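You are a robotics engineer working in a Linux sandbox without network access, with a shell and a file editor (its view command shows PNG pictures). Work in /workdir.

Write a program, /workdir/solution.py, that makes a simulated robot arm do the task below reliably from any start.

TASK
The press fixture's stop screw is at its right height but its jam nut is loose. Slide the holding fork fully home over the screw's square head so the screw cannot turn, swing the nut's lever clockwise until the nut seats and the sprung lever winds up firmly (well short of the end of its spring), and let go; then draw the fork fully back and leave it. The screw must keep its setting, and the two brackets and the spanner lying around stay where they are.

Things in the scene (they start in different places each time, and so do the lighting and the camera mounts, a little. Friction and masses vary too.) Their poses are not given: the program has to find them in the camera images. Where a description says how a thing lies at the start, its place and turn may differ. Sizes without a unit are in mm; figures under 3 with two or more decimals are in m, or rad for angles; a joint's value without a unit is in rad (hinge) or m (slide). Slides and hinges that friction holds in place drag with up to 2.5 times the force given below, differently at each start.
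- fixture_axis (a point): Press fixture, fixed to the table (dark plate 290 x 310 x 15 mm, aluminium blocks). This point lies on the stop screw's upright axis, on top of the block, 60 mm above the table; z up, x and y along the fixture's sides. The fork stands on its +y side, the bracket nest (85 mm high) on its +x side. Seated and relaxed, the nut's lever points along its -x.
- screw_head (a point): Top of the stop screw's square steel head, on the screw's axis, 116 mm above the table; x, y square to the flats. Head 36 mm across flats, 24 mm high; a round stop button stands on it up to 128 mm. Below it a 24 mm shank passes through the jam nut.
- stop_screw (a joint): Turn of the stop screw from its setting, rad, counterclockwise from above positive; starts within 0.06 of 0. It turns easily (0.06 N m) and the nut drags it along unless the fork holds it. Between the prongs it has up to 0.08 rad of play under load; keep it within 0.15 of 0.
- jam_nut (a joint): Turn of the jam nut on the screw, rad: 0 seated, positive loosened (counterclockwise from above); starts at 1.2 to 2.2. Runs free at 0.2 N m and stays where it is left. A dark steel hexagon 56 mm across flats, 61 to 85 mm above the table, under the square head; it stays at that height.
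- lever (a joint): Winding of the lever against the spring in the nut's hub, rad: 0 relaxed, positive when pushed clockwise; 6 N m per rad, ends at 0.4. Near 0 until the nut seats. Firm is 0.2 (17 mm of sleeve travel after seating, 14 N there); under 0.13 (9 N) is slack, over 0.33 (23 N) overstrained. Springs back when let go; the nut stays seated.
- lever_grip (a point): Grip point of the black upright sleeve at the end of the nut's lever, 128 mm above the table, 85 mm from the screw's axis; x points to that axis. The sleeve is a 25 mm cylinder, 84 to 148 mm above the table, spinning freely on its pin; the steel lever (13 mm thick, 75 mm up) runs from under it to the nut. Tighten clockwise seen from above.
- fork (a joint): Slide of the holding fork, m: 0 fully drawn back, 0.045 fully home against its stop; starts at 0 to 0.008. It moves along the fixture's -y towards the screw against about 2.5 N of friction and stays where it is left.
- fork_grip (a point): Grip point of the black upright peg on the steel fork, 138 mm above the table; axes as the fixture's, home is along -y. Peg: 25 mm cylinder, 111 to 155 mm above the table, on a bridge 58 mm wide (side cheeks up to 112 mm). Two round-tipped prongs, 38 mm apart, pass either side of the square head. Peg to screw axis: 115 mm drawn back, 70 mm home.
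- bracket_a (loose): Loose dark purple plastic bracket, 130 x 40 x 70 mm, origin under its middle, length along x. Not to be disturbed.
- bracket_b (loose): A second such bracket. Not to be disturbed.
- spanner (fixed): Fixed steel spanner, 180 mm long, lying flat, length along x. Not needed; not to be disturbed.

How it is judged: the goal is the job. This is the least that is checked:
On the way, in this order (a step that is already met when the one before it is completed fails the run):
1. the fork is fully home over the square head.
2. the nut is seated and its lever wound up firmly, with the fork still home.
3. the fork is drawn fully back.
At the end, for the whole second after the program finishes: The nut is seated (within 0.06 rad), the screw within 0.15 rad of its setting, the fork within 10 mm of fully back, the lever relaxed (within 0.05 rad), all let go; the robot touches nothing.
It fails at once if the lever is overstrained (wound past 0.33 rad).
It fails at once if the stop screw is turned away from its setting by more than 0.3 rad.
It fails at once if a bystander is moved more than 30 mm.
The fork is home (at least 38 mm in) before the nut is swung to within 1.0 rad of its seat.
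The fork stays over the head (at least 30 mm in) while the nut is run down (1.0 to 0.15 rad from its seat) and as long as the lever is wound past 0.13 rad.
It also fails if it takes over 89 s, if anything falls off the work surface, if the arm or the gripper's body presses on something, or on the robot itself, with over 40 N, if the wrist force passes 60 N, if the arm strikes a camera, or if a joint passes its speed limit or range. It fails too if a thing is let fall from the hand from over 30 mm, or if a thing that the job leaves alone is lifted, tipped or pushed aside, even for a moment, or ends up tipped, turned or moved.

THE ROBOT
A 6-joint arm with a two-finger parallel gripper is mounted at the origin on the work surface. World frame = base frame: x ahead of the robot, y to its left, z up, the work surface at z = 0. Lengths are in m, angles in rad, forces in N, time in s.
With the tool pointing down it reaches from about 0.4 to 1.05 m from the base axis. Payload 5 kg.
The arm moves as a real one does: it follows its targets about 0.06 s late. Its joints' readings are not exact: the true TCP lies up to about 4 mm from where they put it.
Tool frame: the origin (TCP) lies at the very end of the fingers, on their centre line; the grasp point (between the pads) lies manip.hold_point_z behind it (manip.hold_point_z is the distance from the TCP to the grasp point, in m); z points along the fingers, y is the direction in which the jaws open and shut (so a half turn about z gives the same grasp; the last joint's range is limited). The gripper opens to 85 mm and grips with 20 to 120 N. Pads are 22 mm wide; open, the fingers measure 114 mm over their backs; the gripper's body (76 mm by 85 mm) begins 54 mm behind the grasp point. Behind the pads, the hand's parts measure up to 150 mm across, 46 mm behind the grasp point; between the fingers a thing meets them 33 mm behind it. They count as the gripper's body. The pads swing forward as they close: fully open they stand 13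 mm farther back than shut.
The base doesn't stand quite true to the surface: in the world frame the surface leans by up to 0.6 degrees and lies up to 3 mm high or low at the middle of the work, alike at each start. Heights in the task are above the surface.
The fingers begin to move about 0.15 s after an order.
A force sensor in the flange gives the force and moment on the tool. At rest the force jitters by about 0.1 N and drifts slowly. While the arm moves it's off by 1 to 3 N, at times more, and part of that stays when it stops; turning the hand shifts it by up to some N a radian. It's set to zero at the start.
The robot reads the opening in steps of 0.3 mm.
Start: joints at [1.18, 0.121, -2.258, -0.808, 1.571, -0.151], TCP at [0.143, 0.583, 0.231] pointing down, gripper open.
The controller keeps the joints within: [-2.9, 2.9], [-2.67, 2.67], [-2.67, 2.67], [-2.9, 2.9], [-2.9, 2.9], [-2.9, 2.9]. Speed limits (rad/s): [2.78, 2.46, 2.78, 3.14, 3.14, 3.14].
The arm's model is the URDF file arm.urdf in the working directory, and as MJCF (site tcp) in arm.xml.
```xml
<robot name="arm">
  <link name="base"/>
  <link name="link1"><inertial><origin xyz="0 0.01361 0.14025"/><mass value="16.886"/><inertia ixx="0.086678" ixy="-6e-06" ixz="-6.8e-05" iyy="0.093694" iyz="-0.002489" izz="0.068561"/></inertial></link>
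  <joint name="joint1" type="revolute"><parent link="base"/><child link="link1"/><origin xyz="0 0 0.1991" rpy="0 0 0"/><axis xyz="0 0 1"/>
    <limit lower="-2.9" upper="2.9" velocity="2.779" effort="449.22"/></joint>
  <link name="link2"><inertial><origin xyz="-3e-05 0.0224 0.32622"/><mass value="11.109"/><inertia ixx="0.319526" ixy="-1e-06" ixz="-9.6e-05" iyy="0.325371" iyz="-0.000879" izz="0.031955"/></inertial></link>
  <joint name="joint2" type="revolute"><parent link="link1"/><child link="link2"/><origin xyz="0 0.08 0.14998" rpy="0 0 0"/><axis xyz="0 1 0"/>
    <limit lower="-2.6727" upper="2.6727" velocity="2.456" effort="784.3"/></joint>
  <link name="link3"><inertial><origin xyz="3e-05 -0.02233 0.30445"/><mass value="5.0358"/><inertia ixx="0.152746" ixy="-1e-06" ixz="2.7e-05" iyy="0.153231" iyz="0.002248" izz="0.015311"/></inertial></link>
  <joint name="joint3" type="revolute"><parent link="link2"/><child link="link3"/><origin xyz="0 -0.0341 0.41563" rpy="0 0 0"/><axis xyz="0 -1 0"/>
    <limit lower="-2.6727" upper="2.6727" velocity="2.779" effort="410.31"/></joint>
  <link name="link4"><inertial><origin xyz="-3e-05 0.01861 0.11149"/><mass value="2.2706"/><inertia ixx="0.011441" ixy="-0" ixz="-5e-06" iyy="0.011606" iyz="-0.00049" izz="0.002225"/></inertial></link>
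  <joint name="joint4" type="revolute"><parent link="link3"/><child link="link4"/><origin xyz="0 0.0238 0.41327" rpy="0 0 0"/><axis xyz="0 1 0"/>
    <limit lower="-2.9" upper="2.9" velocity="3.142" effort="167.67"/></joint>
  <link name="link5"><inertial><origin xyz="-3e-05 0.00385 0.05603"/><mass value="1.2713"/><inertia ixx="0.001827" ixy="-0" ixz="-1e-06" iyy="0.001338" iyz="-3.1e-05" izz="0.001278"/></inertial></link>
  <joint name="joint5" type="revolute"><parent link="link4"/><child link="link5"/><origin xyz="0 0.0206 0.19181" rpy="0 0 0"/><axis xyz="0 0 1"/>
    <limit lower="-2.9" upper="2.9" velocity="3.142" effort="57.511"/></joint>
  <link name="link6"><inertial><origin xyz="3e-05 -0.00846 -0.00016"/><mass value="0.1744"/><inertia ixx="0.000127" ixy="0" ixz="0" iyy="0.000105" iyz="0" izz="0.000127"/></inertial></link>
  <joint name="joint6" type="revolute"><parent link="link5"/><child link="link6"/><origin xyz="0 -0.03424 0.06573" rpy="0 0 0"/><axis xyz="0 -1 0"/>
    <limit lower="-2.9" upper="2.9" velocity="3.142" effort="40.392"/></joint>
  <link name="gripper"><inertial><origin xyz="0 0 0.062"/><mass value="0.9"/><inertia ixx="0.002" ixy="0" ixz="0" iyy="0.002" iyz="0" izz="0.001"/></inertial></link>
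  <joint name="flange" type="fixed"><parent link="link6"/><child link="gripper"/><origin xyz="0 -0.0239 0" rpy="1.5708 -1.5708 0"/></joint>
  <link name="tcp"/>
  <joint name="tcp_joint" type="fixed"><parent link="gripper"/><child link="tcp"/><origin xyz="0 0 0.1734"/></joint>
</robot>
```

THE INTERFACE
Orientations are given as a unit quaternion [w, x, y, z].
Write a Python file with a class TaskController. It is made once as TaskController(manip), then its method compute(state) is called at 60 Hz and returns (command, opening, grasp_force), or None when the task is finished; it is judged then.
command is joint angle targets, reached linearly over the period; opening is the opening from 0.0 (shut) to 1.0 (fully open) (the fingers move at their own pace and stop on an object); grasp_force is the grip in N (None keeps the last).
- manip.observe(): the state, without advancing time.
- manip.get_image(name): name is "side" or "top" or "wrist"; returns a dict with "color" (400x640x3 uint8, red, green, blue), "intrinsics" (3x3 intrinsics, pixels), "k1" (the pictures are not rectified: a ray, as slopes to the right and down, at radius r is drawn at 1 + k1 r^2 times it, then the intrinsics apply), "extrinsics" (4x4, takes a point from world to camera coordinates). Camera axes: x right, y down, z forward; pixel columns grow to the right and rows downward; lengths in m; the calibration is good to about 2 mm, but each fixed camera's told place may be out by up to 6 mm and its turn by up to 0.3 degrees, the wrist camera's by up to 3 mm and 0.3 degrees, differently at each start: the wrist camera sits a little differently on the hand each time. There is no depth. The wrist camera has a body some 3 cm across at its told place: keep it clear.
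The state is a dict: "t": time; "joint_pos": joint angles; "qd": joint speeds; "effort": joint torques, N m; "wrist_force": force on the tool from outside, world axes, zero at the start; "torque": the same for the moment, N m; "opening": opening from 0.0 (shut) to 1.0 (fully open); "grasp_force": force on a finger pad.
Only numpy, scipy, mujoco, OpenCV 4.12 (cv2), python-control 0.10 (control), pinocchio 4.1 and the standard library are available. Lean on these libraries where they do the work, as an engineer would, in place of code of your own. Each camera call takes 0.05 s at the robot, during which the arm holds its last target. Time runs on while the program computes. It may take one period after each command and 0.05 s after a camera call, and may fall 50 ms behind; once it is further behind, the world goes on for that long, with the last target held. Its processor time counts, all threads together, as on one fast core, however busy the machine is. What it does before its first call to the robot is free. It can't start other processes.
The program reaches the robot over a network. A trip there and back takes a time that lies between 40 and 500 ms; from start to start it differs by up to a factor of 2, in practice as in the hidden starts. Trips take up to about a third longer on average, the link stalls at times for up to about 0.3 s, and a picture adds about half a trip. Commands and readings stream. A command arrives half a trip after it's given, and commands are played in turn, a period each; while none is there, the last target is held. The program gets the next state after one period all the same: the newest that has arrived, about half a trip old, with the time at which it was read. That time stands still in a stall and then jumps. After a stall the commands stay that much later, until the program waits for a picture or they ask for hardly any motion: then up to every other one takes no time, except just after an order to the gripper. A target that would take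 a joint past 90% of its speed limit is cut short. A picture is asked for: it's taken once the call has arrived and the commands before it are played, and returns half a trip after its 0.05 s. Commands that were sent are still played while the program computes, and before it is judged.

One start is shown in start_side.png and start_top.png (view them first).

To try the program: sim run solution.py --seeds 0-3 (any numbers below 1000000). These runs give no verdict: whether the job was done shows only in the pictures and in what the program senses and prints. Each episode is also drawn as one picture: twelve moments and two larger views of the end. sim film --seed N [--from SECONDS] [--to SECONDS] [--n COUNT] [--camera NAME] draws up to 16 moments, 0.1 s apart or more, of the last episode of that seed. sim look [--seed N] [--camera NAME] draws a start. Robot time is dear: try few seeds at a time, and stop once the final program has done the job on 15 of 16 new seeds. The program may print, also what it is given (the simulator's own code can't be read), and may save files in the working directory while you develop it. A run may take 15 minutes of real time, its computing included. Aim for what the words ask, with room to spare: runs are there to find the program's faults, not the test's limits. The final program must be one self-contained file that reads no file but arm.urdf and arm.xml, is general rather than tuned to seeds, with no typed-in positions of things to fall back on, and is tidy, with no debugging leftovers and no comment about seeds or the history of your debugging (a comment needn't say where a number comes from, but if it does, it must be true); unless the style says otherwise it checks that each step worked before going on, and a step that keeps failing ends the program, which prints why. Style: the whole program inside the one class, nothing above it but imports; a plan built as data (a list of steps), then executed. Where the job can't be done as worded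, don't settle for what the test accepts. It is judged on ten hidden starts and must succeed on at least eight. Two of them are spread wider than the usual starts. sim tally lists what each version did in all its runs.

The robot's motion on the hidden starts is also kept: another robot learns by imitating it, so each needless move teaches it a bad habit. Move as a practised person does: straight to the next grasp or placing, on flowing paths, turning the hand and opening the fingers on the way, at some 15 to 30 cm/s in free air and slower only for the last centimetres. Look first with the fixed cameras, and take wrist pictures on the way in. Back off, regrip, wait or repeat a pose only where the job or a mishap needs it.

View /workdir/start_side.png

View /workdir/start_top.png

```bash
cd /workdir; ls -la; cat arm.xml; sim --help; sim run --help; sim look --help; sim film --help; nproc
```

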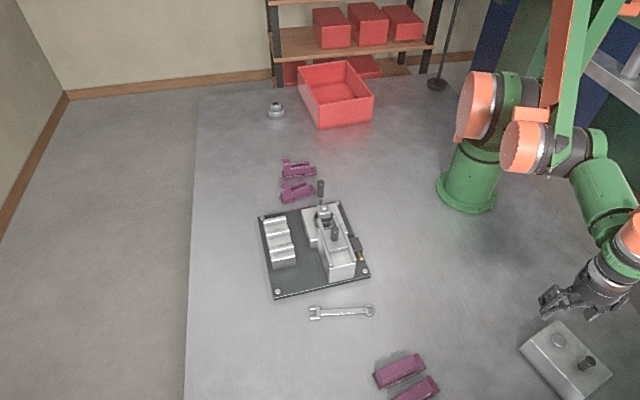

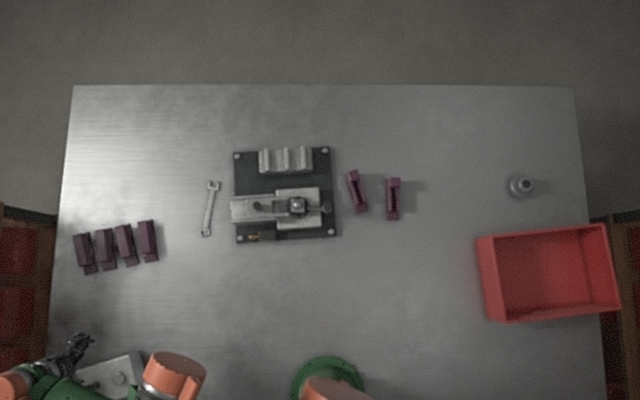

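```text
total 716
drwxr-xr-x  3 agent agent   4096 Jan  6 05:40 .
drwxr-xr-x 23 root  root    4096 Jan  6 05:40 ..
-rw-r--r--  1 agent agent   3063 Jan  1  1970 arm.urdf
-rw-r--r--  1 agent agent   2095 Jan  1  1970 arm.xml
drwxr-xr-x  2 agent agent   4096 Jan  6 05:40 pics
-rw-r--r--  1 agent agent 371824 Jan  1  1970 start_side.png
-rw-r--r--  1 agent agent 338613 Jan  1  1970 start_top.png
<mujoco model="arm">
  <compiler angle="radian" eulerseq="XYZ"/>
  <worldbody>
    <body name="link1" pos="0 0 0.1991" euler="0 0 0">
      <joint name="joint1" axis="0 0 1" range="-2.9 2.9" armature="20.9"/>
      <inertial pos="0 0.01361 0.14025" mass="16.886" fullinertia="0.086678 0.093694 0.068561 -6e-06 -6.8e-05 -0.002489"/>
      <body name="link2" pos="0 0.08 0.14998" euler="0 0 0">
        <joint name="joint2" axis="0 1 0" range="-2.6727 2.6727" armature="64"/>
        <inertial pos="-3e-05 0.0224 0.32622" mass="11.109" fullinertia="0.319526 0.325371 0.031955 -1e-06 -9.6e-05 -0.000879"/>
        <body name="link3" pos="0 -0.0341 0.41563" euler="0 0 0">
          <joint name="joint3" axis="0 -1 0" range="-2.6727 2.6727" armature="19.4"/>
          <inertial pos="3e-05 -0.02233 0.30445" mass="5.0358" fullinertia="0.152746 0.153231 0.015311 -1e-06 2.7e-05 0.002248"/>
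          <body name="link4" pos="0 0.0238 0.41327" euler="0 0 0">
            <joint name="joint4" axis="0 1 0" range="-2.9 2.9" armature="2.44"/>
            <inertial pos="-3e-05 0.01861 0.11149" mass="2.2706" fullinertia="0.011441 0.011606 0.002225 -0 -5e-06 -0.00049"/>
            <body name="link5" pos="0 0.0206 0.19181" euler="0 0 0">
              <joint name="joint5" axis="0 0 1" range="-2.9 2.9" armature="0.493"/>
              <inertial pos="-3e-05 0.00385 0.05603" mass="1.2713" fullinertia="0.001827 0.001338 0.001278 -0 -1e-06 -3.1e-05"/>
              <body name="link6" pos="0 -0.03424 0.06573" euler="0 0 0">
                <joint name="joint6" axis="0 -1 0" range="-2.9 2.9" armature="0.334"/>
                <inertial pos="3e-05 -0.00846 -0.00016" mass="0.1744" fullinertia="0.000127 0.000105 0.000127 0 0 0"/>
                <body name="gripper" pos="0 -0.0239 0" euler="1.5708 -1.5708 0">
                  <inertial pos="0 0 0.062" mass="0.9" diaginertia="0.002 0.002 0.001"/>
                  <site name="tcp" pos="0 0 0.1734"/>
                </body>
              </body>
            </body>
          </body>
        </body>
      </body>
    </body>
  </worldbody>
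</mujoco>usage: sim [-h] {run,look,film,tally} ...

positional arguments:
  {run,look,film,tally}

options:
  -h, --help            show this help message and exit
usage: sim run [-h] [--seeds SEEDS] [--film] program

positional arguments:
  program

options:
  -h, --help     show this help message and exit
  --seeds SEEDS
  --film
usage: sim look [-h] [--seed SEED] [--camera CAMERA]

options:
  -h, --help       show this help message and exit
  --seed SEED
  --camera CAMERA
usage: sim film [-h] [--seed SEED] [--from START] [--to STOP] [--n N]
                [--camera CAMERA]

options:
  -h, --help       show this help message and exit
  --seed SEED
  --from START
  --to STOP
  --n N
  --camera CAMERA
4
```

```bash
cd /workdir; sim tally; for s in 0 1; do sim look --seed $s; done; sim look --seed 0 --camera wrist; ls -la pics; python3 -c "
import cv2,mujoco,scipy;print(cv2.__version__,mujoco.__version__,scipy.__version__)"; python3 -c "import matplotlib"
```

```text
no runs yet
picture: /workdir/pics/look_1.png
picture: /workdir/pics/look_2.png
picture: /workdir/pics/look_3.png
total 1132
drwxr-xr-x 2 agent agent   4096 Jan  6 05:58 .
drwxr-xr-x 3 agent agent   4096 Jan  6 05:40 ..
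-rw-r--r-- 1 agent agent 378093 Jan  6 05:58 look_1.png
-rw-r--r-- 1 agent agent 412864 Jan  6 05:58 look_2.png
-rw-r--r-- 1 agent agent 356289 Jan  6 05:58 look_3.png
4.12.0 3.10.0 1.16.1
```

View /workdir/pics/look_1.png

View /workdir/pics/look_2.png

View /workdir/pics/look_3.png

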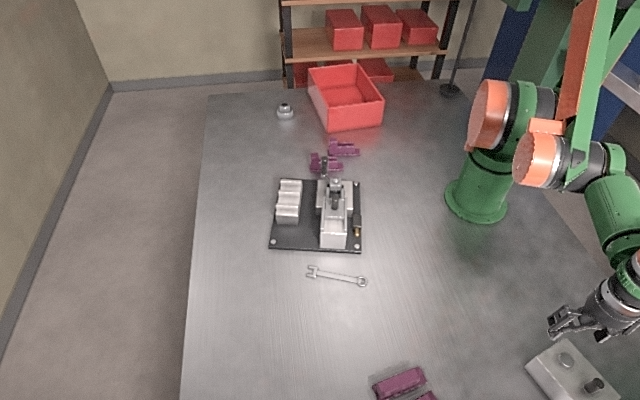

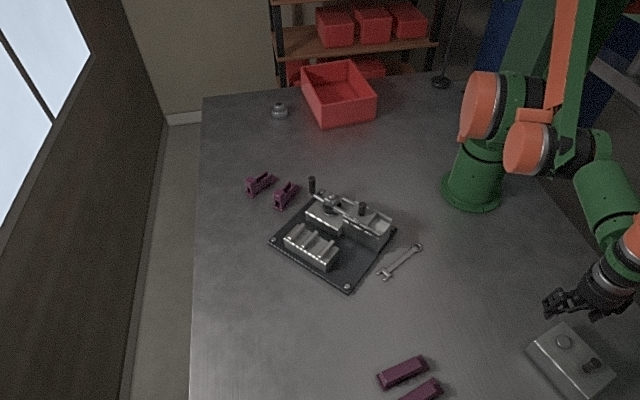

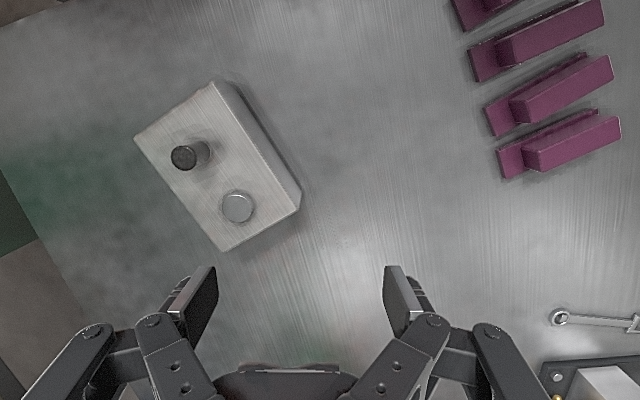

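```bash
cd /workdir; mkdir -p dev/data; cat > dev/cap0.py <<'E'
import numpy as np, pickle, time, os
class TaskController:
    def __init__(s, m): s.m=m
    def compute(s, st):
        d={}
        print(st, s.m.hold_point_z, [a for a in dir(s.m) if not a.startswith('_')])
        for n in ('top','side','wrist'):
            d[n]=s.m.get_image(n); print(n, s.m.observe()['t'])
        d['q']=st['joint_pos']
        k=len([f for f in os.listdir('/workdir/dev/data') if f.startswith('c0')])
        pickle.dump(d,open(f'/workdir/dev/data/c0_{k}.pkl','wb')); print('saved',k)
        return None
E
sim run dev/cap0.py --seeds 0-3; ls dev/data
```

```text
seed 0: ran (1.82 s)
  peaks (forces smoothed over 0.04 s; joint_speed as a share of its limit): {'wrist_N': 0.03, 'joint_speed': 0.0}
  printed:
    {'t': 0.0, 'joint_pos': array([ 1.17989559,  0.12127201, -2.25866951, -0.8082502 ,  1.57079948,
           -0.15110332]), 'qd': array([ 1.13028352e-03, -6.57325786e-04, -2.20237883e-03, -5.80175254e-04,
           -2.10784312e-03, -3.30905565e-05]), 'effort': array([ 3.41567751e-01, -5.25940852e+01,  3.17372791e+01, -9.97739303e+00,
            1.43014683e-04,  1.12171200e-02]), 'wrist_force': array([0., 0., 0.]), 'torque': array([-5.82390398e-05, -8.19441896e-04,  4.95688925e-04]), 'grasp_force': 0.0, 'opening': 1.0007728337236534} 0.0187 ['PlanningError', 'get_image', 'hold_point_z', 'observe']
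    top 0.125
    side 0.2667
    wrist 0.4833
    saved 1
seed 1: ran (1.73 s)
  peaks (forces smoothed over 0.04 s; joint_speed as a share of its limit): {'wrist_N': 0.03, 'joint_speed': 0.0}
  printed:
    {'t': 0.0, 'joint_pos': array([ 1.17989719,  0.12127347, -2.25867173, -0.80825179,  1.57079993,
           -0.1510991 ]), 'qd': array([-0.00043664,  0.00044725, -0.00186818,  0.00026857,  0.00225242,
            0.00194401]), 'effort': array([ 3.47676274e-01, -5.26310234e+01,  3.17512209e+01, -9.97320974e+00,
            3.12706873e-02,  2.61813301e-02]), 'wrist_force': array([0., 0., 0.]), 'torque': array([0.0094978 , 0.0063315 , 0.00357887]), 'grasp_force': 0.0, 'opening': 1.0007728337236534} 0.0187 ['PlanningError', 'get_image', 'hold_point_z', 'observe']
    top 0.1083
    side 0.2583
    wrist 0.4083
    saved 0
seed 2: ran (1.97 s)
  peaks (forces smoothed over 0.04 s; joint_speed as a share of its limit): {'wrist_N': 0.03, 'joint_speed': 0.0}
  printed:
    {'t': 0.0, 'joint_pos': array([ 1.17989933,  0.12127352, -2.25867071, -0.80825035,  1.57079819,
           -0.15109782]), 'qd': array([-0.00071921, -0.00096747,  0.00150768,  0.00118042,  0.00115449,
           -0.00169922]), 'effort': array([ 3.41668945e-01, -5.26558537e+01,  3.17361783e+01, -9.97795459e+00,
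            2.69901418e-03, -2.03414476e-02]), 'wrist_force': array([0., 0., 0.]), 'torque': array([-0.0001458 ,  0.00137982,  0.00104052]), 'grasp_force': 0.0, 'opening': 1.0007728337236534} 0.0187 ['PlanningError', 'get_image', 'hold_point_z', 'observe']
    top 0.2333
    side 0.4
    wrist 0.6167
    saved 3
seed 3: ran (1.96 s)
  peaks (forces smoothed over 0.04 s; joint_speed as a share of its limit): {'wrist_N': 0.03, 'joint_speed': 0.0}
  printed:
    {'t': 0.0, 'joint_pos': array([ 1.17989779,  0.12127324, -2.2586723 , -0.80825053,  1.57080208,
           -0.15109994]), 'qd': array([-0.00109237,  0.00117995,  0.00031473,  0.00163147, -0.00066612,
           -0.00116711]), 'effort': array([ 3.18092533e-01, -5.26975710e+01,  3.17298322e+01, -9.94635188e+00,
            1.59916052e-02, -4.09002928e-03]), 'wrist_force': array([0., 0., 0.]), 'torque': array([-0.00747709,  0.00117112,  0.00569997]), 'grasp_force': 0.0, 'opening': 1.0007728337236534} 0.0187 ['PlanningError', 'get_image', 'hold_point_z', 'observe']
    top 0.1583
    side 0.3667
    wrist 0.6083
    saved 2
4 run
c0_0.pkl
c0_1.pkl
c0_2.pkl
c0_3.pkl
```

```bash
cd /workdir; cat > dev/a.py <<'E'
import numpy as np,pickle,cv2,mujoco
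np.set_printoptions(precision=4,suppress=True)
m=mujoco.MjModel.from_xml_path('arm.xml');D=mujoco.MjData(m)
rows=[]
for k in range(4):
    d=pickle.load(open(f'dev/data/c0_{k}.pkl','rb'))
    D.qpos[:]=d['q'];mujoco.mj_kinematics(m,D)
    T=np.eye(4);T[:3,:3]=D.site_xmat[0].reshape(3,3);T[:3,3]=D.site_xpos[0]
    if k<2:
      print(T)
      for n in('top','side','wrist'):
        print(n,d[n].keys(),d[n]['intrinsics'].ravel(),d[n]['k1']);print(np.linalg.inv(d[n]['extrinsics'])[:3])
    print('cam in tcp',(np.linalg.inv(T)@np.linalg.inv(d['wrist']['extrinsics']))[:3])
    rows.append(d['top']['color'][...,::-1])
cv2.imwrite('dev/o.png',np.vstack([np.hstack(rows[:2]),np.hstack(rows[2:])]))
E
python3 dev/a.py
```

View /workdir/dev/o.png

```text
[[ 0.2375  0.9714 -0.0003  0.1424]
 [ 0.9714 -0.2375 -0.0008  0.5825]
 [-0.0009 -0.0001 -1.      0.2308]
 [ 0.      0.      0.      1.    ]]
top dict_keys(['color', 'intrinsics', 'k1', 'extrinsics']) [403.4381   0.     323.0142   0.     403.4381 198.8332   0.       0.
   1.    ] -0.038837640291387615
[[-0.0198 -0.9801  0.1974  0.3324]
 [-0.9998  0.0205  0.0017  0.0277]
 [-0.0058 -0.1973 -0.9803  1.2495]]
side dict_keys(['color', 'intrinsics', 'k1', 'extrinsics']) [365.6293   0.     317.2104   0.     365.6293 199.8234   0.       0.
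   1.    ] -0.044409989717416075
[[-0.9824  0.1514 -0.1096  0.6895]
 [ 0.1857  0.7225 -0.6659  0.7958]
 [-0.0216 -0.6745 -0.7379  0.9566]]
wrist dict_keys(['color', 'intrinsics', 'k1', 'extrinsics']) [291.0623   0.     317.9526   0.     291.0623 204.4675   0.       0.
   1.    ] -0.0406544014173138
[[ 0.9714 -0.2244 -0.0774  0.173 ]
 [-0.2373 -0.9178 -0.3183  0.6602]
 [ 0.0004  0.3276 -0.9448  0.3741]]
cam in tcp [[ 0.0002 -0.9451 -0.3268  0.0826]
 [ 1.     -0.      0.0005  0.0113]
 [-0.0005 -0.3268  0.9451 -0.1434]]
[[ 0.2375  0.9714 -0.0003  0.1424]
 [ 0.9714 -0.2375 -0.0008  0.5825]
 [-0.0009 -0.0001 -1.      0.2308]
 [ 0.      0.      0.      1.    ]]
top dict_keys(['color', 'intrinsics', 'k1', 'extrinsics']) [403.4381   0.     323.0142   0.     403.4381 198.8332   0.       0.
   1.    ] -0.038837640291387615
[[-0.0073 -0.9819  0.1892  0.3501]
 [-1.      0.007  -0.002   0.0171]
 [ 0.0006 -0.1892 -0.9819  1.2286]]
side dict_keys(['color', 'intrinsics', 'k1', 'extrinsics']) [365.6293   0.     317.2104   0.     365.6293 199.8234   0.       0.
   1.    ] -0.044409989717416075
[[-0.9887  0.1044 -0.1079  0.6901]
 [ 0.1499  0.7262 -0.6709  0.7815]
 [ 0.0083 -0.6795 -0.7336  0.9422]]
wrist dict_keys(['color', 'intrinsics', 'k1', 'extrinsics']) [291.0623   0.     317.9526   0.     291.0623 204.4675   0.       0.
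   1.    ] -0.0406544014173138
[[ 0.9714 -0.2244 -0.0774  0.173 ]
 [-0.2373 -0.9178 -0.3183  0.6602]
 [ 0.0004  0.3276 -0.9448  0.3741]]
cam in tcp [[ 0.0002 -0.9451 -0.3268  0.0826]
 [ 1.     -0.      0.0005  0.0113]
 [-0.0005 -0.3268  0.9451 -0.1434]]
cam in tcp [[ 0.0002 -0.9451 -0.3268  0.0826]
 [ 1.     -0.      0.0005  0.0113]
 [-0.0005 -0.3268  0.9451 -0.1434]]
cam in tcp [[ 0.0002 -0.9451 -0.3268  0.0826]
 [ 1.     -0.      0.0005  0.0113]
 [-0.0005 -0.3268  0.9451 -0.1434]]
```

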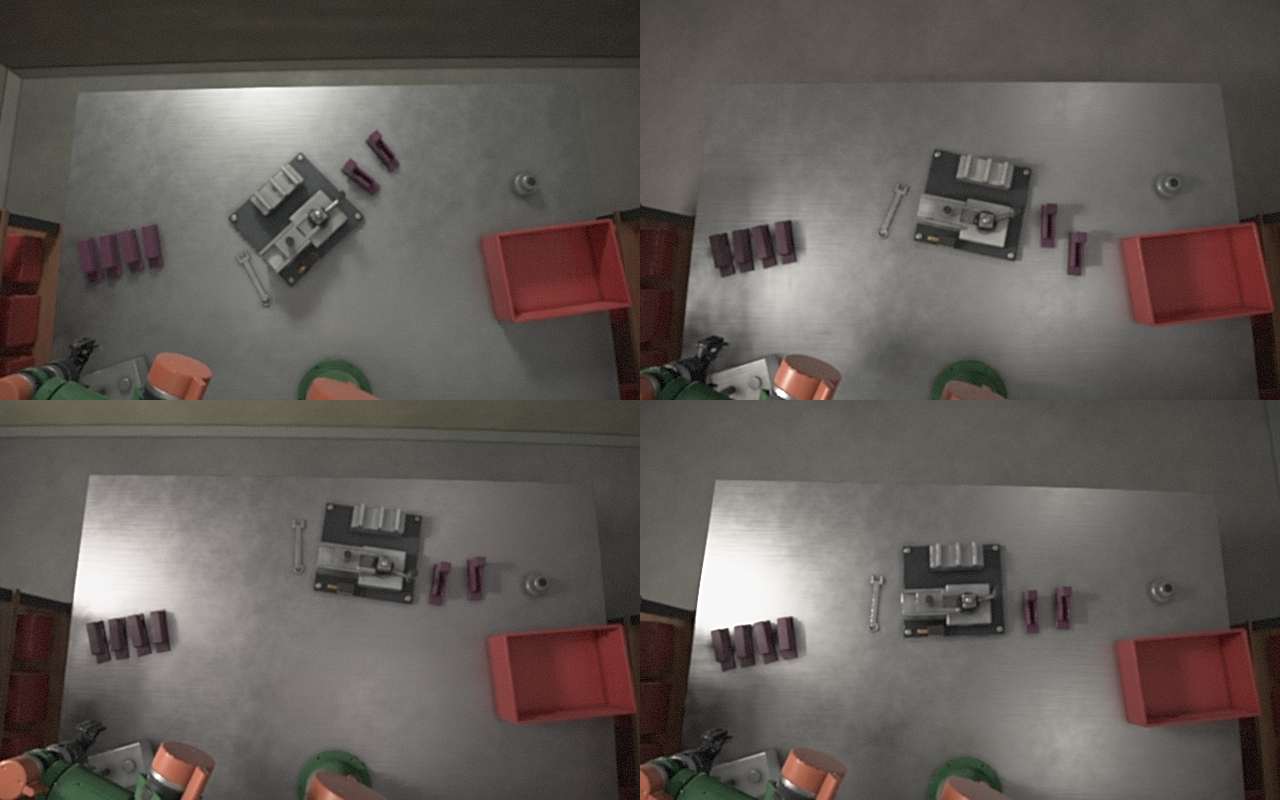

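```bash
cd /workdir; cat > dev/u.py <<'E'
import numpy as np,pickle,cv2
np.set_printoptions(precision=4,suppress=True,linewidth=160)
def proj(im,P):
    P=np.asarray(P,float);E=im['extrinsics'];c=P@E[:3,:3].T+E[:3,3];s=c[...,:2]/c[...,2:]
    s=s*(1+im['k1']*(s**2).sum(-1,keepdims=True));K=im['intrinsics']
    return s*[K[0,0],K[1,1]]+K[:2,2]
def ray(im,uv):
    K=im['intrinsics'];d=(np.asarray(uv,float)-K[:2,2])/K[0,0];s=d.copy()
    for _ in range(10): s=d/(1+im['k1']*(s**2).sum())
    T=np.linalg.inv(im['extrinsics']);return T[:3,3],T[:3,:3]@np.r_[s,1]
def back(im,uv,z):
    o,r=ray(im,uv);return o+r*(z-o[2])/r[2]
def Rz(a): return np.array([[np.cos(a),-np.sin(a),0],[np.sin(a),np.cos(a),0],[0,0,1]])
def rect(im,c,yaw,z,h=.2,res=.0005):
    g=np.arange(-h,h,res);X,Y=np.meshgrid(g,-g)
    P=np.stack([X,Y,0*X+z],-1)@Rz(yaw).T+[c[0],c[1],0]
    return cv2.remap(im['color'][...,::-1],proj(im,P).astype('f4'),None,cv2.INTER_CUBIC)
E
cat > dev/a.py <<'E'
from u import *
B={0:[(300,157),(233.5,217),(290,281),(358,215)],3:[(997-640,147),(906.5-640,150),(908-640,232),(1000-640,230)]}
o=[]
for k in B:
    im=pickle.load(open(f'dev/data/c0_{k}.pkl','rb'))['top']
    P=np.array([back(im,b,.018) for b in B[k]]);c=P.mean(0);ex=P[0]+P[1]-P[2]-P[3];yaw=np.arctan2(ex[1],ex[0])
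    print(c,yaw,(P-c)@Rz(yaw))
    o.append(rect(im,c,yaw,.07))
cv2.imwrite('dev/o.png',np.hstack(o))
E
python3 dev/a.py
```

View /workdir/dev/o.png

```text
[0.5263 0.1163 0.018 ] 0.7364364398917295 [[ 0.1312 -0.1404  0.    ]
 [ 0.1307  0.1404  0.    ]
 [-0.1327  0.144   0.    ]
 [-0.1292 -0.144   0.    ]]
[0.6182 0.0467 0.018 ] 0.045466385086272716 [[ 0.1344 -0.1451  0.    ]
 [ 0.131   0.1451  0.    ]
 [-0.1318  0.1416  0.    ]
 [-0.1336 -0.1416  0.    ]]
```

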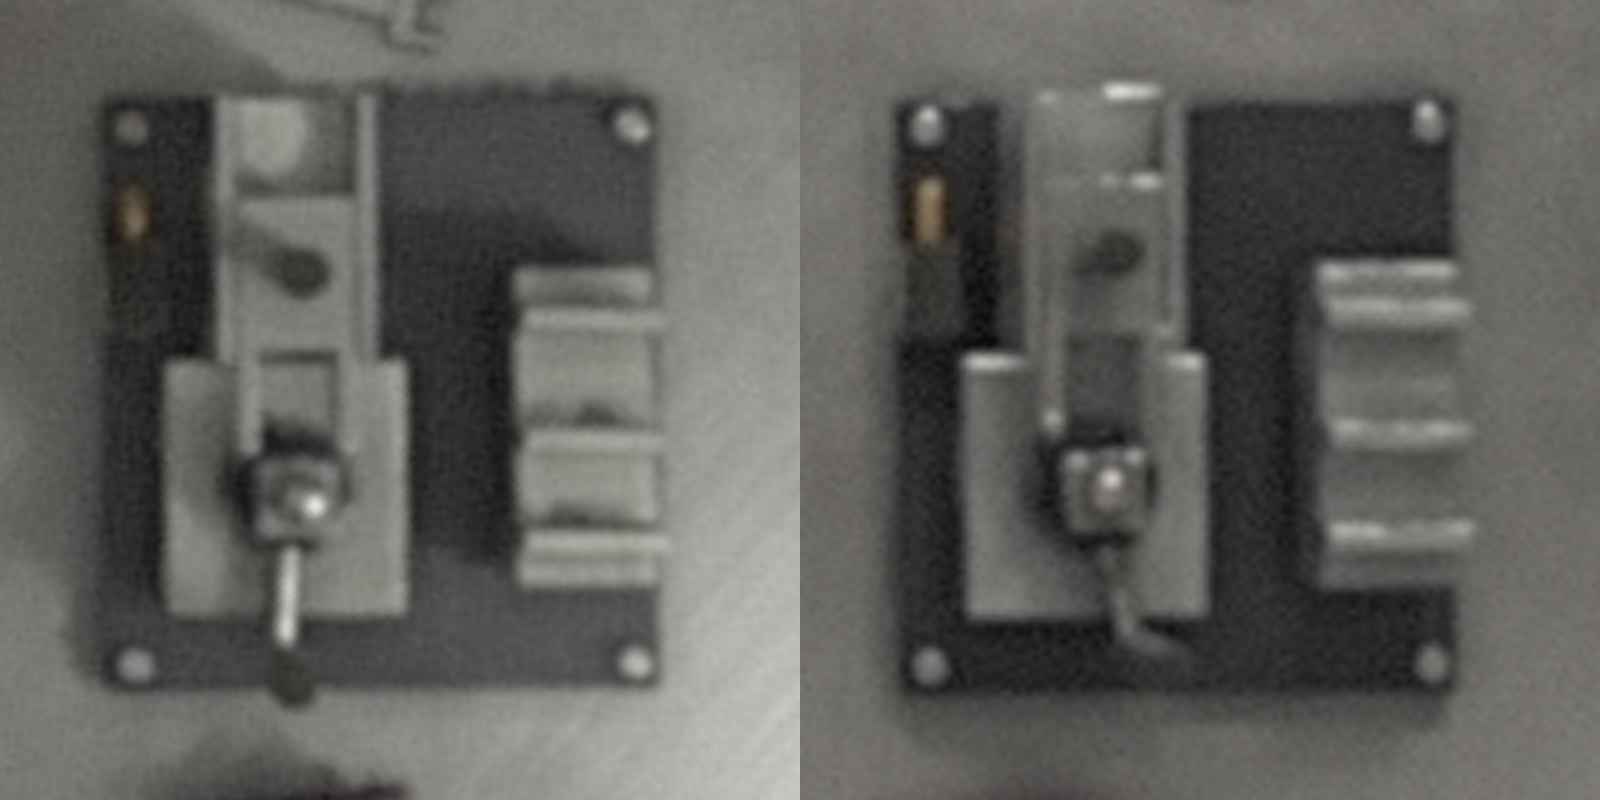

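```bash
cd /workdir; cat > dev/cap1.py <<'E'
import numpy as np, pickle, mujoco
from scipy.spatial.transform import Rotation as Ro
def Rz(a): return Ro.from_euler('z',a).as_matrix()
class TaskController:
    def __init__(s, m):
        s.m=m; s.M=mujoco.MjModel.from_xml_path('arm.xml'); s.D=mujoco.MjData(s.M); s.g=s.run()
    def fk(s,q):
        s.D.qpos[:]=q; mujoco.mj_kinematics(s.M,s.D); mujoco.mj_comPos(s.M,s.D); return s.D.site_xpos[0].copy(), s.D.site_xmat[0].reshape(3,3).copy()
    def ik(s,p,R,q):
        J=np.zeros((6,6))
        for _ in range(3):
            a,B=s.fk(q); mujoco.mj_jacSite(s.M,s.D,J[:3],J[3:],0)
            q=q+np.linalg.solve(J,np.r_[p-a,Ro.from_matrix(R@B.T).as_rotvec()])
        return q
    def run(s):
        q=s.st['joint_pos']; yaw=.7364; ax=np.array([.5263,.1163,0])+Rz(yaw)@[-.055,-.045,0]; out=[]
        for loc,dy in [((-.02,.17,.27),0),((0,.09,.24),0),((0,.112,.18),0),((.08,0,.26),0),((0,-.1,.22),0),((-.16,0,.24),0),((0,0,.22),-1.57)]:
            p0,R0=s.fk(q); p1=ax+Rz(yaw)@loc; R1=Rz(yaw+dy)@np.diag([1,-1,-1]); w=Ro.from_matrix(R1@R0.T).as_rotvec()
            n=int(60*max(np.linalg.norm(p1-p0)/.2,np.linalg.norm(w)/1,.6))
            for i in range(n+20):
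                u=min(1,(i+1)/n);u=u*u*(3-2*u);q=s.ik(p0+u*(p1-p0),Ro.from_rotvec(w*u).as_matrix()@R0,q); yield q,.6,20
            im=s.m.get_image('wrist'); im['q']=s.m.observe()['joint_pos']; out.append(im); print(s.fk(im['q'])[0]-p1,s.st['wrist_force'],q)
        pickle.dump(out,open('/workdir/dev/data/survey.pkl','wb'))
    def compute(s, st):
        s.st=st; return next(s.g,None)
E
sim run dev/cap1.py --seeds 1; cat > dev/a.py <<'E'
from u import *
S=pickle.load(open('dev/data/survey.pkl','rb'));r=[s['color'][...,::-1] for s in S];r.append(r[0]*0)
cv2.imwrite('dev/o.png',np.vstack([np.hstack(r[i:i+2]) for i in range(0,8,2)]))
E
python3 dev/a.py
```

View /workdir/dev/o.png

```text
seed 1: ran (12.3 s)
  peaks (forces smoothed over 0.04 s; joint_speed as a share of its limit): {'wrist_N': 8.75, 'joint_speed': 0.57}
  printed:
    [-0.00050047  0.00038024 -0.00056175] [-2.77026848 -0.31330423 -0.33760567] [ 0.17126926 -0.51939952 -2.61861029 -0.52841641  1.57079322 -0.56513442]
    [0.00136657 0.0006794  0.00584753] [-3.18891491 -0.24147972  0.04676911] [ 0.04892067 -0.24400706 -2.56202189 -0.74722084  1.57079349 -0.68748301]
    [0.001772   0.00032754 0.00488445] [-3.21070801 -0.75241128 -0.68707023] [ 0.08685094 -0.0556984  -2.64823257 -1.02174007  1.5707934  -0.64955274]
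    [-0.00204416 -0.00011452 -0.00068044] [-3.74387730e+00  1.95295157e-03 -8.28284129e-02] [ 0.01641205  0.02133983 -2.27129928 -0.72184521  1.57079357 -0.71999163]
    [0.00046444 0.0014883  0.0021265 ] [-3.80697302 -1.15582237  0.69065159] [-0.20346317  0.11186239 -2.30926907 -0.8503381   1.57079416 -0.93986684]
    [ 0.01034281 -0.00366421  0.00936884] [-2.01404995 -0.13336949 -0.85789223] [-0.38003903 -0.50633107 -2.6997975  -0.6226734   1.57079471 -1.11644271]
    [-0.00045739  0.0001979   0.00010993] [-8.43037873e+00  5.36405356e+00  2.92519668e-03] [-0.08628925 -0.04272334 -2.47202448 -0.85850231  1.57079363  0.74730708]
seed 1 drawn, picture: /workdir/pics/film_5_1.png
1 run
```

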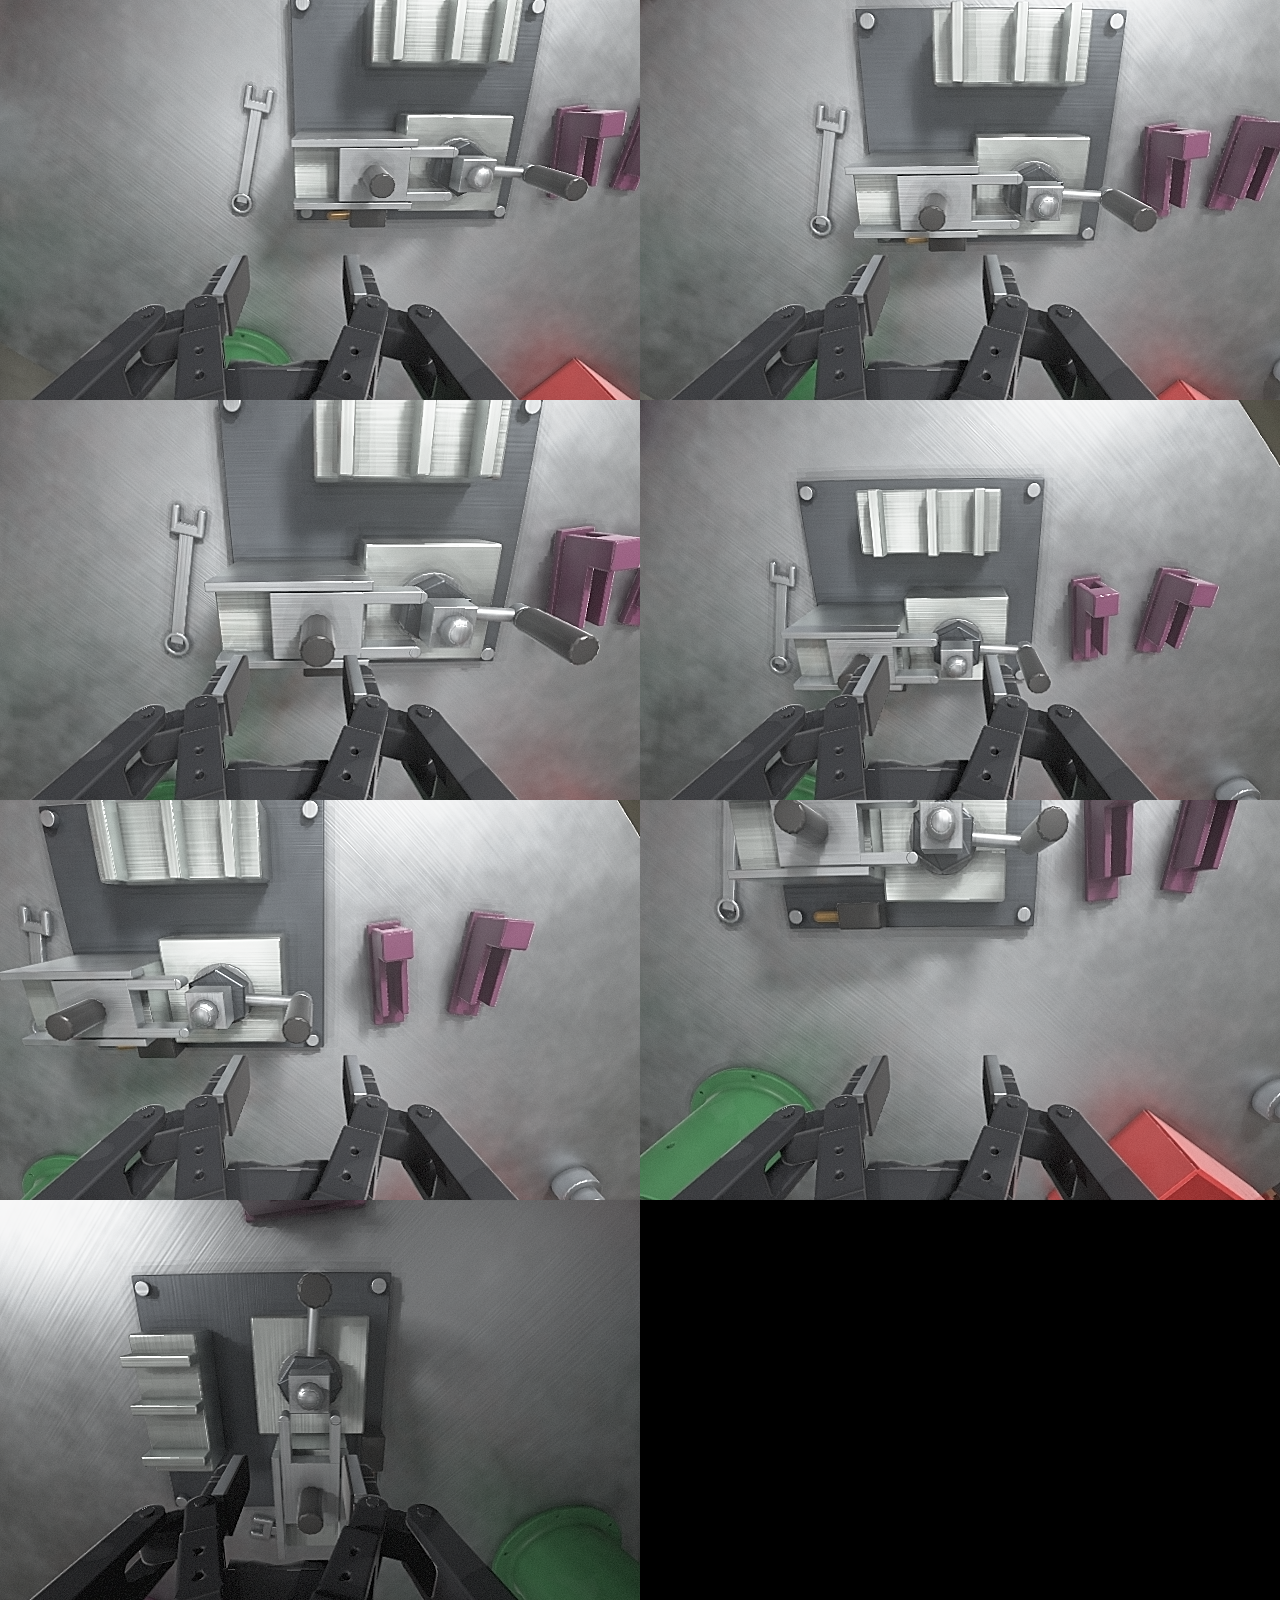

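```bash
cd /workdir; cat > dev/a.py <<'E'
from u import *
S=pickle.load(open('dev/data/survey.pkl','rb'))
yaw=.7364; ax=np.array([.5263,.1163,0])+Rz(yaw)@[-.055,-.045,0]
def tri(*obs):
    A=0;b=0;L=[]
    for u,v in obs:
        im=S[int(v//400)*2+int(u//640)];uv=(u%640,v%400);o,r=ray(im,uv);r/=np.linalg.norm(r);M=np.eye(3)-np.outer(r,r);A=A+M;b=b+M@o;L.append((im,uv))
    P=np.linalg.solve(A,b);return np.round((P-ax)@Rz(yaw)*1000,1),np.round([np.linalg.norm(proj(i,P)-u) for i,u in L],1)
for n,o in dict(bolt_pp=[(867,20),(807,493),(49,818)],bolt_pm=[(1117,21),(1034,490),(310,809),(142,1289)],bolt_mm=[(500,212),(1088,233),(487,654),(313,1041),(1024,914),(379,1285)],bolt_mp=[(306,213),(796,917)],
 blk_pm=[(513,116),(1089,137),(501,545),(1007,597),(280,937),(252,1318)],blk_pp=[(408,116),(978,139),(366,545),(905,599),(159,938),(256,1433)],blk_mm=[(1004,901),(369,1316)],blk_mp=[(886,901),(366,1434)],
 peg=[(382,184),(931,218),(317,650),(62,1025),(790,817),(310,1521)],slv=[(574,188),(1143,218),(583,648),(1037,682),(297,1031),(1052,822),(314,1290)],
 cheek_pp=[(845,167),(205,579),(782,632)],cheek_pm=[(417,141),(977,166),(372,582),(905,632),(145,970)],
 nest_mp=[(934,84),(314,478),(860,553),(101,879)],nest_mm=[(1088,83),(999,552),(265,878)],
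 br_pp=[(340,148),(897,177),(271,593)],br_mp=[(340,201),(901,230),(274,656),(777,864)]).items(): print(n,*tri(*o))
cv2.imwrite('dev/o.png',np.vstack([cv2.resize(S[1]['color'][0:270,180:540,::-1],None,fx=4,fy=4,interpolation=cv2.INTER_CUBIC),cv2.resize(S[5]['color'][0:140,70:430,::-1],None,fx=4,fy=4,interpolation=cv2.INTER_CUBIC)]))
E
python3 dev/a.py
```

View /workdir/dev/o.png

```text
bolt_pp [175.9 177.6  21.7] [0.8 0.7 0.2]
bolt_pm [ 176.8 -100.4   30.2] [1.2 0.7 2.4 2.3]
bolt_mm [ -81.3 -103.1   26.1] [0.9 0.2 0.8 1.8 0.8 3.7]
bolt_mp [-85.1 176.1  23.6] [0.2 0.2]
blk_pm [ 52.1 -70.1  62.2] [0.6 0.5 1.3 0.3 1.9 2.2]
blk_pp [51.6 54.7 65.4] [1.9 2.  2.1 0.5 2.8 5. ]
blk_mm [-65.9 -72.   53.7] [2.3 2.6]
blk_mp [-66.8  54.6  66.8] [1.5 1.3]
peg [ -8.  100.4 152.7] [0.7 1.4 0.9 2.2 2.7 3.3]
slv [-11.7 -91.9 147.8] [1.1 0.6 0.8 0.7 3.5 1.  4.2]
cheek_pp [ 28.8 185.9 112. ] [1.  2.4 1.1]
cheek_pm [24.4 54.  96.5] [1.4 3.7 1.1 3.8 1.1]
nest_mp [107.2 102.6  63.9] [1.5 1.1 1.4 2.4]
nest_mm [108.  -59.1  64.5] [0.8 1.3 0.8]
br_pp [ 18.9 136.4 111.4] [0.7 1.1 0.8]
br_mp [-36.  135.9 115.2] [0.6 1.  2.5 1.6]
```

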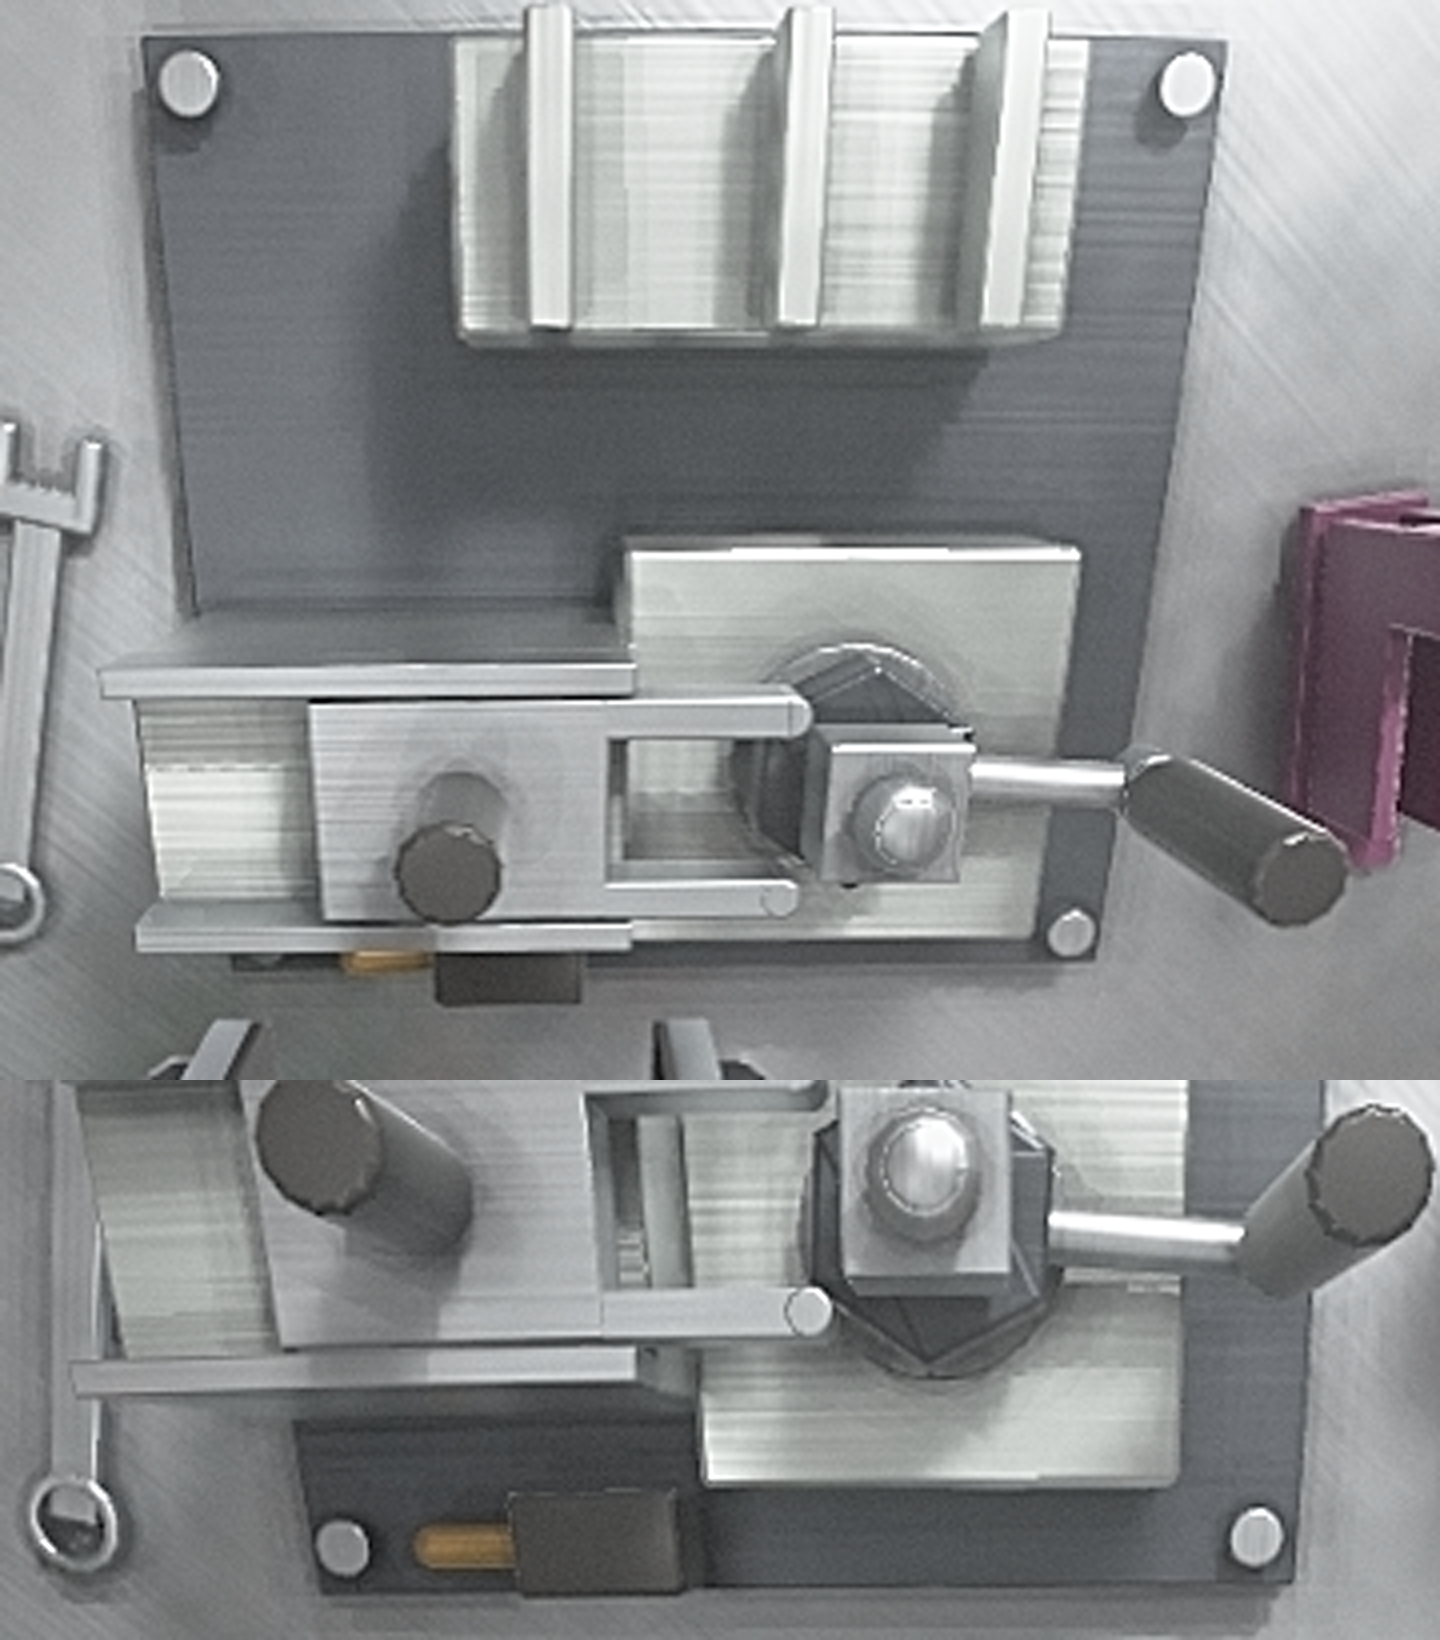

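```bash
cd /workdir; cat > dev/dims.py <<'E'
from u import *
import mujoco
from scipy.optimize import least_squares
from scipy.spatial.transform import Rotation as Ro
from scipy.ndimage import map_coordinates as mc
S=pickle.load(open('dev/data/survey.pkl','rb'))
yaw=.7364; ax0=np.array([.5263,.1163,0])+Rz(yaw)@[-.055,-.045,0]; ax=ax0+Rz(yaw)@[-.0075,-.008,0]
m=mujoco.MjModel.from_xml_path('arm.xml');D=mujoco.MjData(m)
for s in S:
    D.qpos[:]=s['q'];mujoco.mj_kinematics(m,D);R=D.site_xmat[0].reshape(3,3)
    print(s['q'],(np.linalg.inv(s['extrinsics'])[:3,3]-D.site_xpos[0])@R)
d0=dict(px=55,py=45,bi=14,bz=22,br=8,bx=60,by=62,cx=38,cy=194,nx=185,ny0=-50,ny1=110,nz=55,peg=108,ang=-1.62,scr=0,pr=12.5)
def model(d):
    P=[];N=[];G=[];T=[]
    def L(a,b,z,n,g,k=12,plate=0):
        for u in np.linspace(.05,.95,k):P.append([*(np.array(a)*(1-u)+np.array(b)*u),z]);N.append([*n,0]);G.append(g);T.append(1)
    def C(c,z,r,g,t=1):
        for a in np.arange(16)/16*2*np.pi:n=np.array([np.cos(a),np.sin(a)]);P.append([*(c+r*n),z]);N.append([*n,0]);G.append(g);T.append(t)
    def B(x0,x1,y0,y1,z,g,k=12):
        L((x0,y0),(x0,y1),z,(-1,0),g,k);L((x1,y0),(x1,y1),z,(1,0),g,k);L((x0,y0),(x1,y0),z,(0,-1),g,k);L((x0,y1),(x1,y1),z,(0,1),g,k)
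    B(d['px']-145,d['px']+145,d['py']-155,d['py']+155,15,-1,24)
    for i in(-1,1):
        for j in(-1,1):C(np.array([d['px']+i*(145-d['bi']),d['py']+j*(155-d['bi'])]),d['bz'],d['br'],1)
    B(-d['bx'],d['bx'],-d['by'],d['by'],60,1)
    for i in(-1,1):L((i*d['cx'],62),(i*d['cx'],190),112,(i,0),1);L((i*31,d['cy']),(i*37,d['cy']),112,(0,1),1,2)
    B(115,d['nx'],d['ny0'],d['ny1'],d['nz'],1)
    k=len(P);B(-18,18,-18,18,116,0,8)
    for i in range(k,len(P)):P[i]=Rz(d['scr'])@P[i]
    C(np.array([0,d['peg']]),155,d['pr'],-1);C(85*np.array([np.cos(d['ang']),np.sin(d['ang'])]),148,d['pr'],-1)
    return np.array(P)/1e3,np.array(N,float),np.array(G)
K=list(d0);x=np.r_[list(d0.values()),np.zeros(42)].astype(float);x0=x.copy();nk=len(K)
def W(x,i,P):v=x[nk+6*i:nk+6*i+6];return ax+(Ro.from_rotvec(v[3:]/100).apply(P)+v[:3]/1e3)@Rz(yaw).T
gs=[cv2.GaussianBlur(np.log(cv2.cvtColor(s['color'],cv2.COLOR_RGB2GRAY)+20.),None,.7) for s in S]
for w in(6,5,4,3,2,2,1.5):
    P,N,G=model(dict(zip(K,x)));obs=[]
    for i,s in enumerate(S):
        u=proj(s,W(x,i,P));t=proj(s,W(x,i,P+1e-3*np.cross(N,[0,0,1])))-u;n=t[:,::-1]*[1,-1];n/=np.linalg.norm(n,axis=1)[:,None];n*=np.sign((n*(proj(s,W(x,i,P+1e-3*N))-u)).sum(1))[:,None]
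        cam=(np.linalg.inv(s['extrinsics'])[:3,3]-ax)@Rz(yaw)
        o=np.arange(-w,w+.01,.1);f=lambda o:mc(gs[i],(u[:,None]+o[None,:,None]*n[:,None]).transpose(2,0,1)[::-1],order=3,mode='nearest')
        g=f(o-.5)-f(o+.5);g=np.where(G[:,None]==0,abs(g),g*G[:,None]);j=g.argmax(1)
        ok=(g.max(1)>.04)&(j>0)&(j<len(o)-1)&(((cam-P)*N).sum(1)<0)&(u>3).all(1)&(u<[636,250]).all(1)
        obs.append((ok,(u+o[j,None]*n)[ok],n[ok]))
    def res(x):
        P=model(dict(zip(K,x)))[0]
        return np.concatenate([((proj(S[i],W(x,i,P[ok]))-u)*n).sum(1) for i,(ok,u,n) in enumerate(obs)]+[(x-x0)*.05])
    r=least_squares(res,x,loss='cauchy',f_scale=.4,max_nfev=25);x=r.x;print(w,np.median(abs(r.fun)),len(r.fun))
print(dict(zip(K,x.round(2).tolist())));print(x[nk:].reshape(-1,6))
E
python3 dev/dims.py
```

```text
[ 0.1724 -0.5191 -2.6193 -0.5285  1.5708 -0.5652] [ 0.0826  0.0113 -0.1432]
[ 0.0502 -0.2561 -2.5616 -0.7472  1.5708 -0.6875] [ 0.0827  0.0114 -0.1429]
[ 0.0872 -0.0665 -2.6481 -1.0216  1.5708 -0.6498] [ 0.0827  0.0111 -0.143 ]
[ 0.0163  0.0179 -2.2758 -0.7215  1.5708 -0.7198] [ 0.0825  0.0114 -0.143 ]
[-0.2008  0.108  -2.3096 -0.8506  1.5708 -0.9399] [ 0.0825  0.0112 -0.1427]
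[-0.379  -0.4888 -2.6724 -0.6228  1.5708 -1.1163] [ 0.0826  0.0113 -0.1433]
[-0.086  -0.0441 -2.4732 -0.8585  1.5708  0.747 ] [ 0.0823  0.0113 -0.1422]
6 0.20841120507900085 1049
5 0.19804218017925712 1041
4 0.18678433388477794 1050
3 0.1953207613906328 1033
2 0.1751304509821936 1010
2 0.18832683493273789 1014
1.5 0.16954895055601174 998
{'px': 54.64, 'py': 45.6, 'bi': 14.91, 'bz': 23.77, 'br': 8.04, 'bx': 59.55, 'by': 64.11, 'cx': 37.99, 'cy': 195.0, 'nx': 183.9, 'ny0': -48.56, 'ny1': 109.71, 'nz': 65.11, 'peg': 108.59, 'ang': -1.64, 'scr': -0.02, 'pr': 11.51}
[[-0.1897 -0.7254 -0.604  -0.1998 -0.3548  0.8351]
 [-0.2536 -0.5696 -0.4618 -0.3062 -0.4409  0.8493]
 [ 1.4775  3.3151  5.3118  0.2454  0.672   0.0401]
 [-0.3877 -1.0248  0.8436  0.4791  1.1122  0.7889]
 [-0.2802 -0.791  -0.0198 -0.4247 -0.3442  0.768 ]
 [-0.0755 -0.2645 -0.2356 -0.308  -0.0592  0.7339]
 [ 4.5265  1.5643 -0.9251 -0.2425 -0.5676  0.6193]]
```

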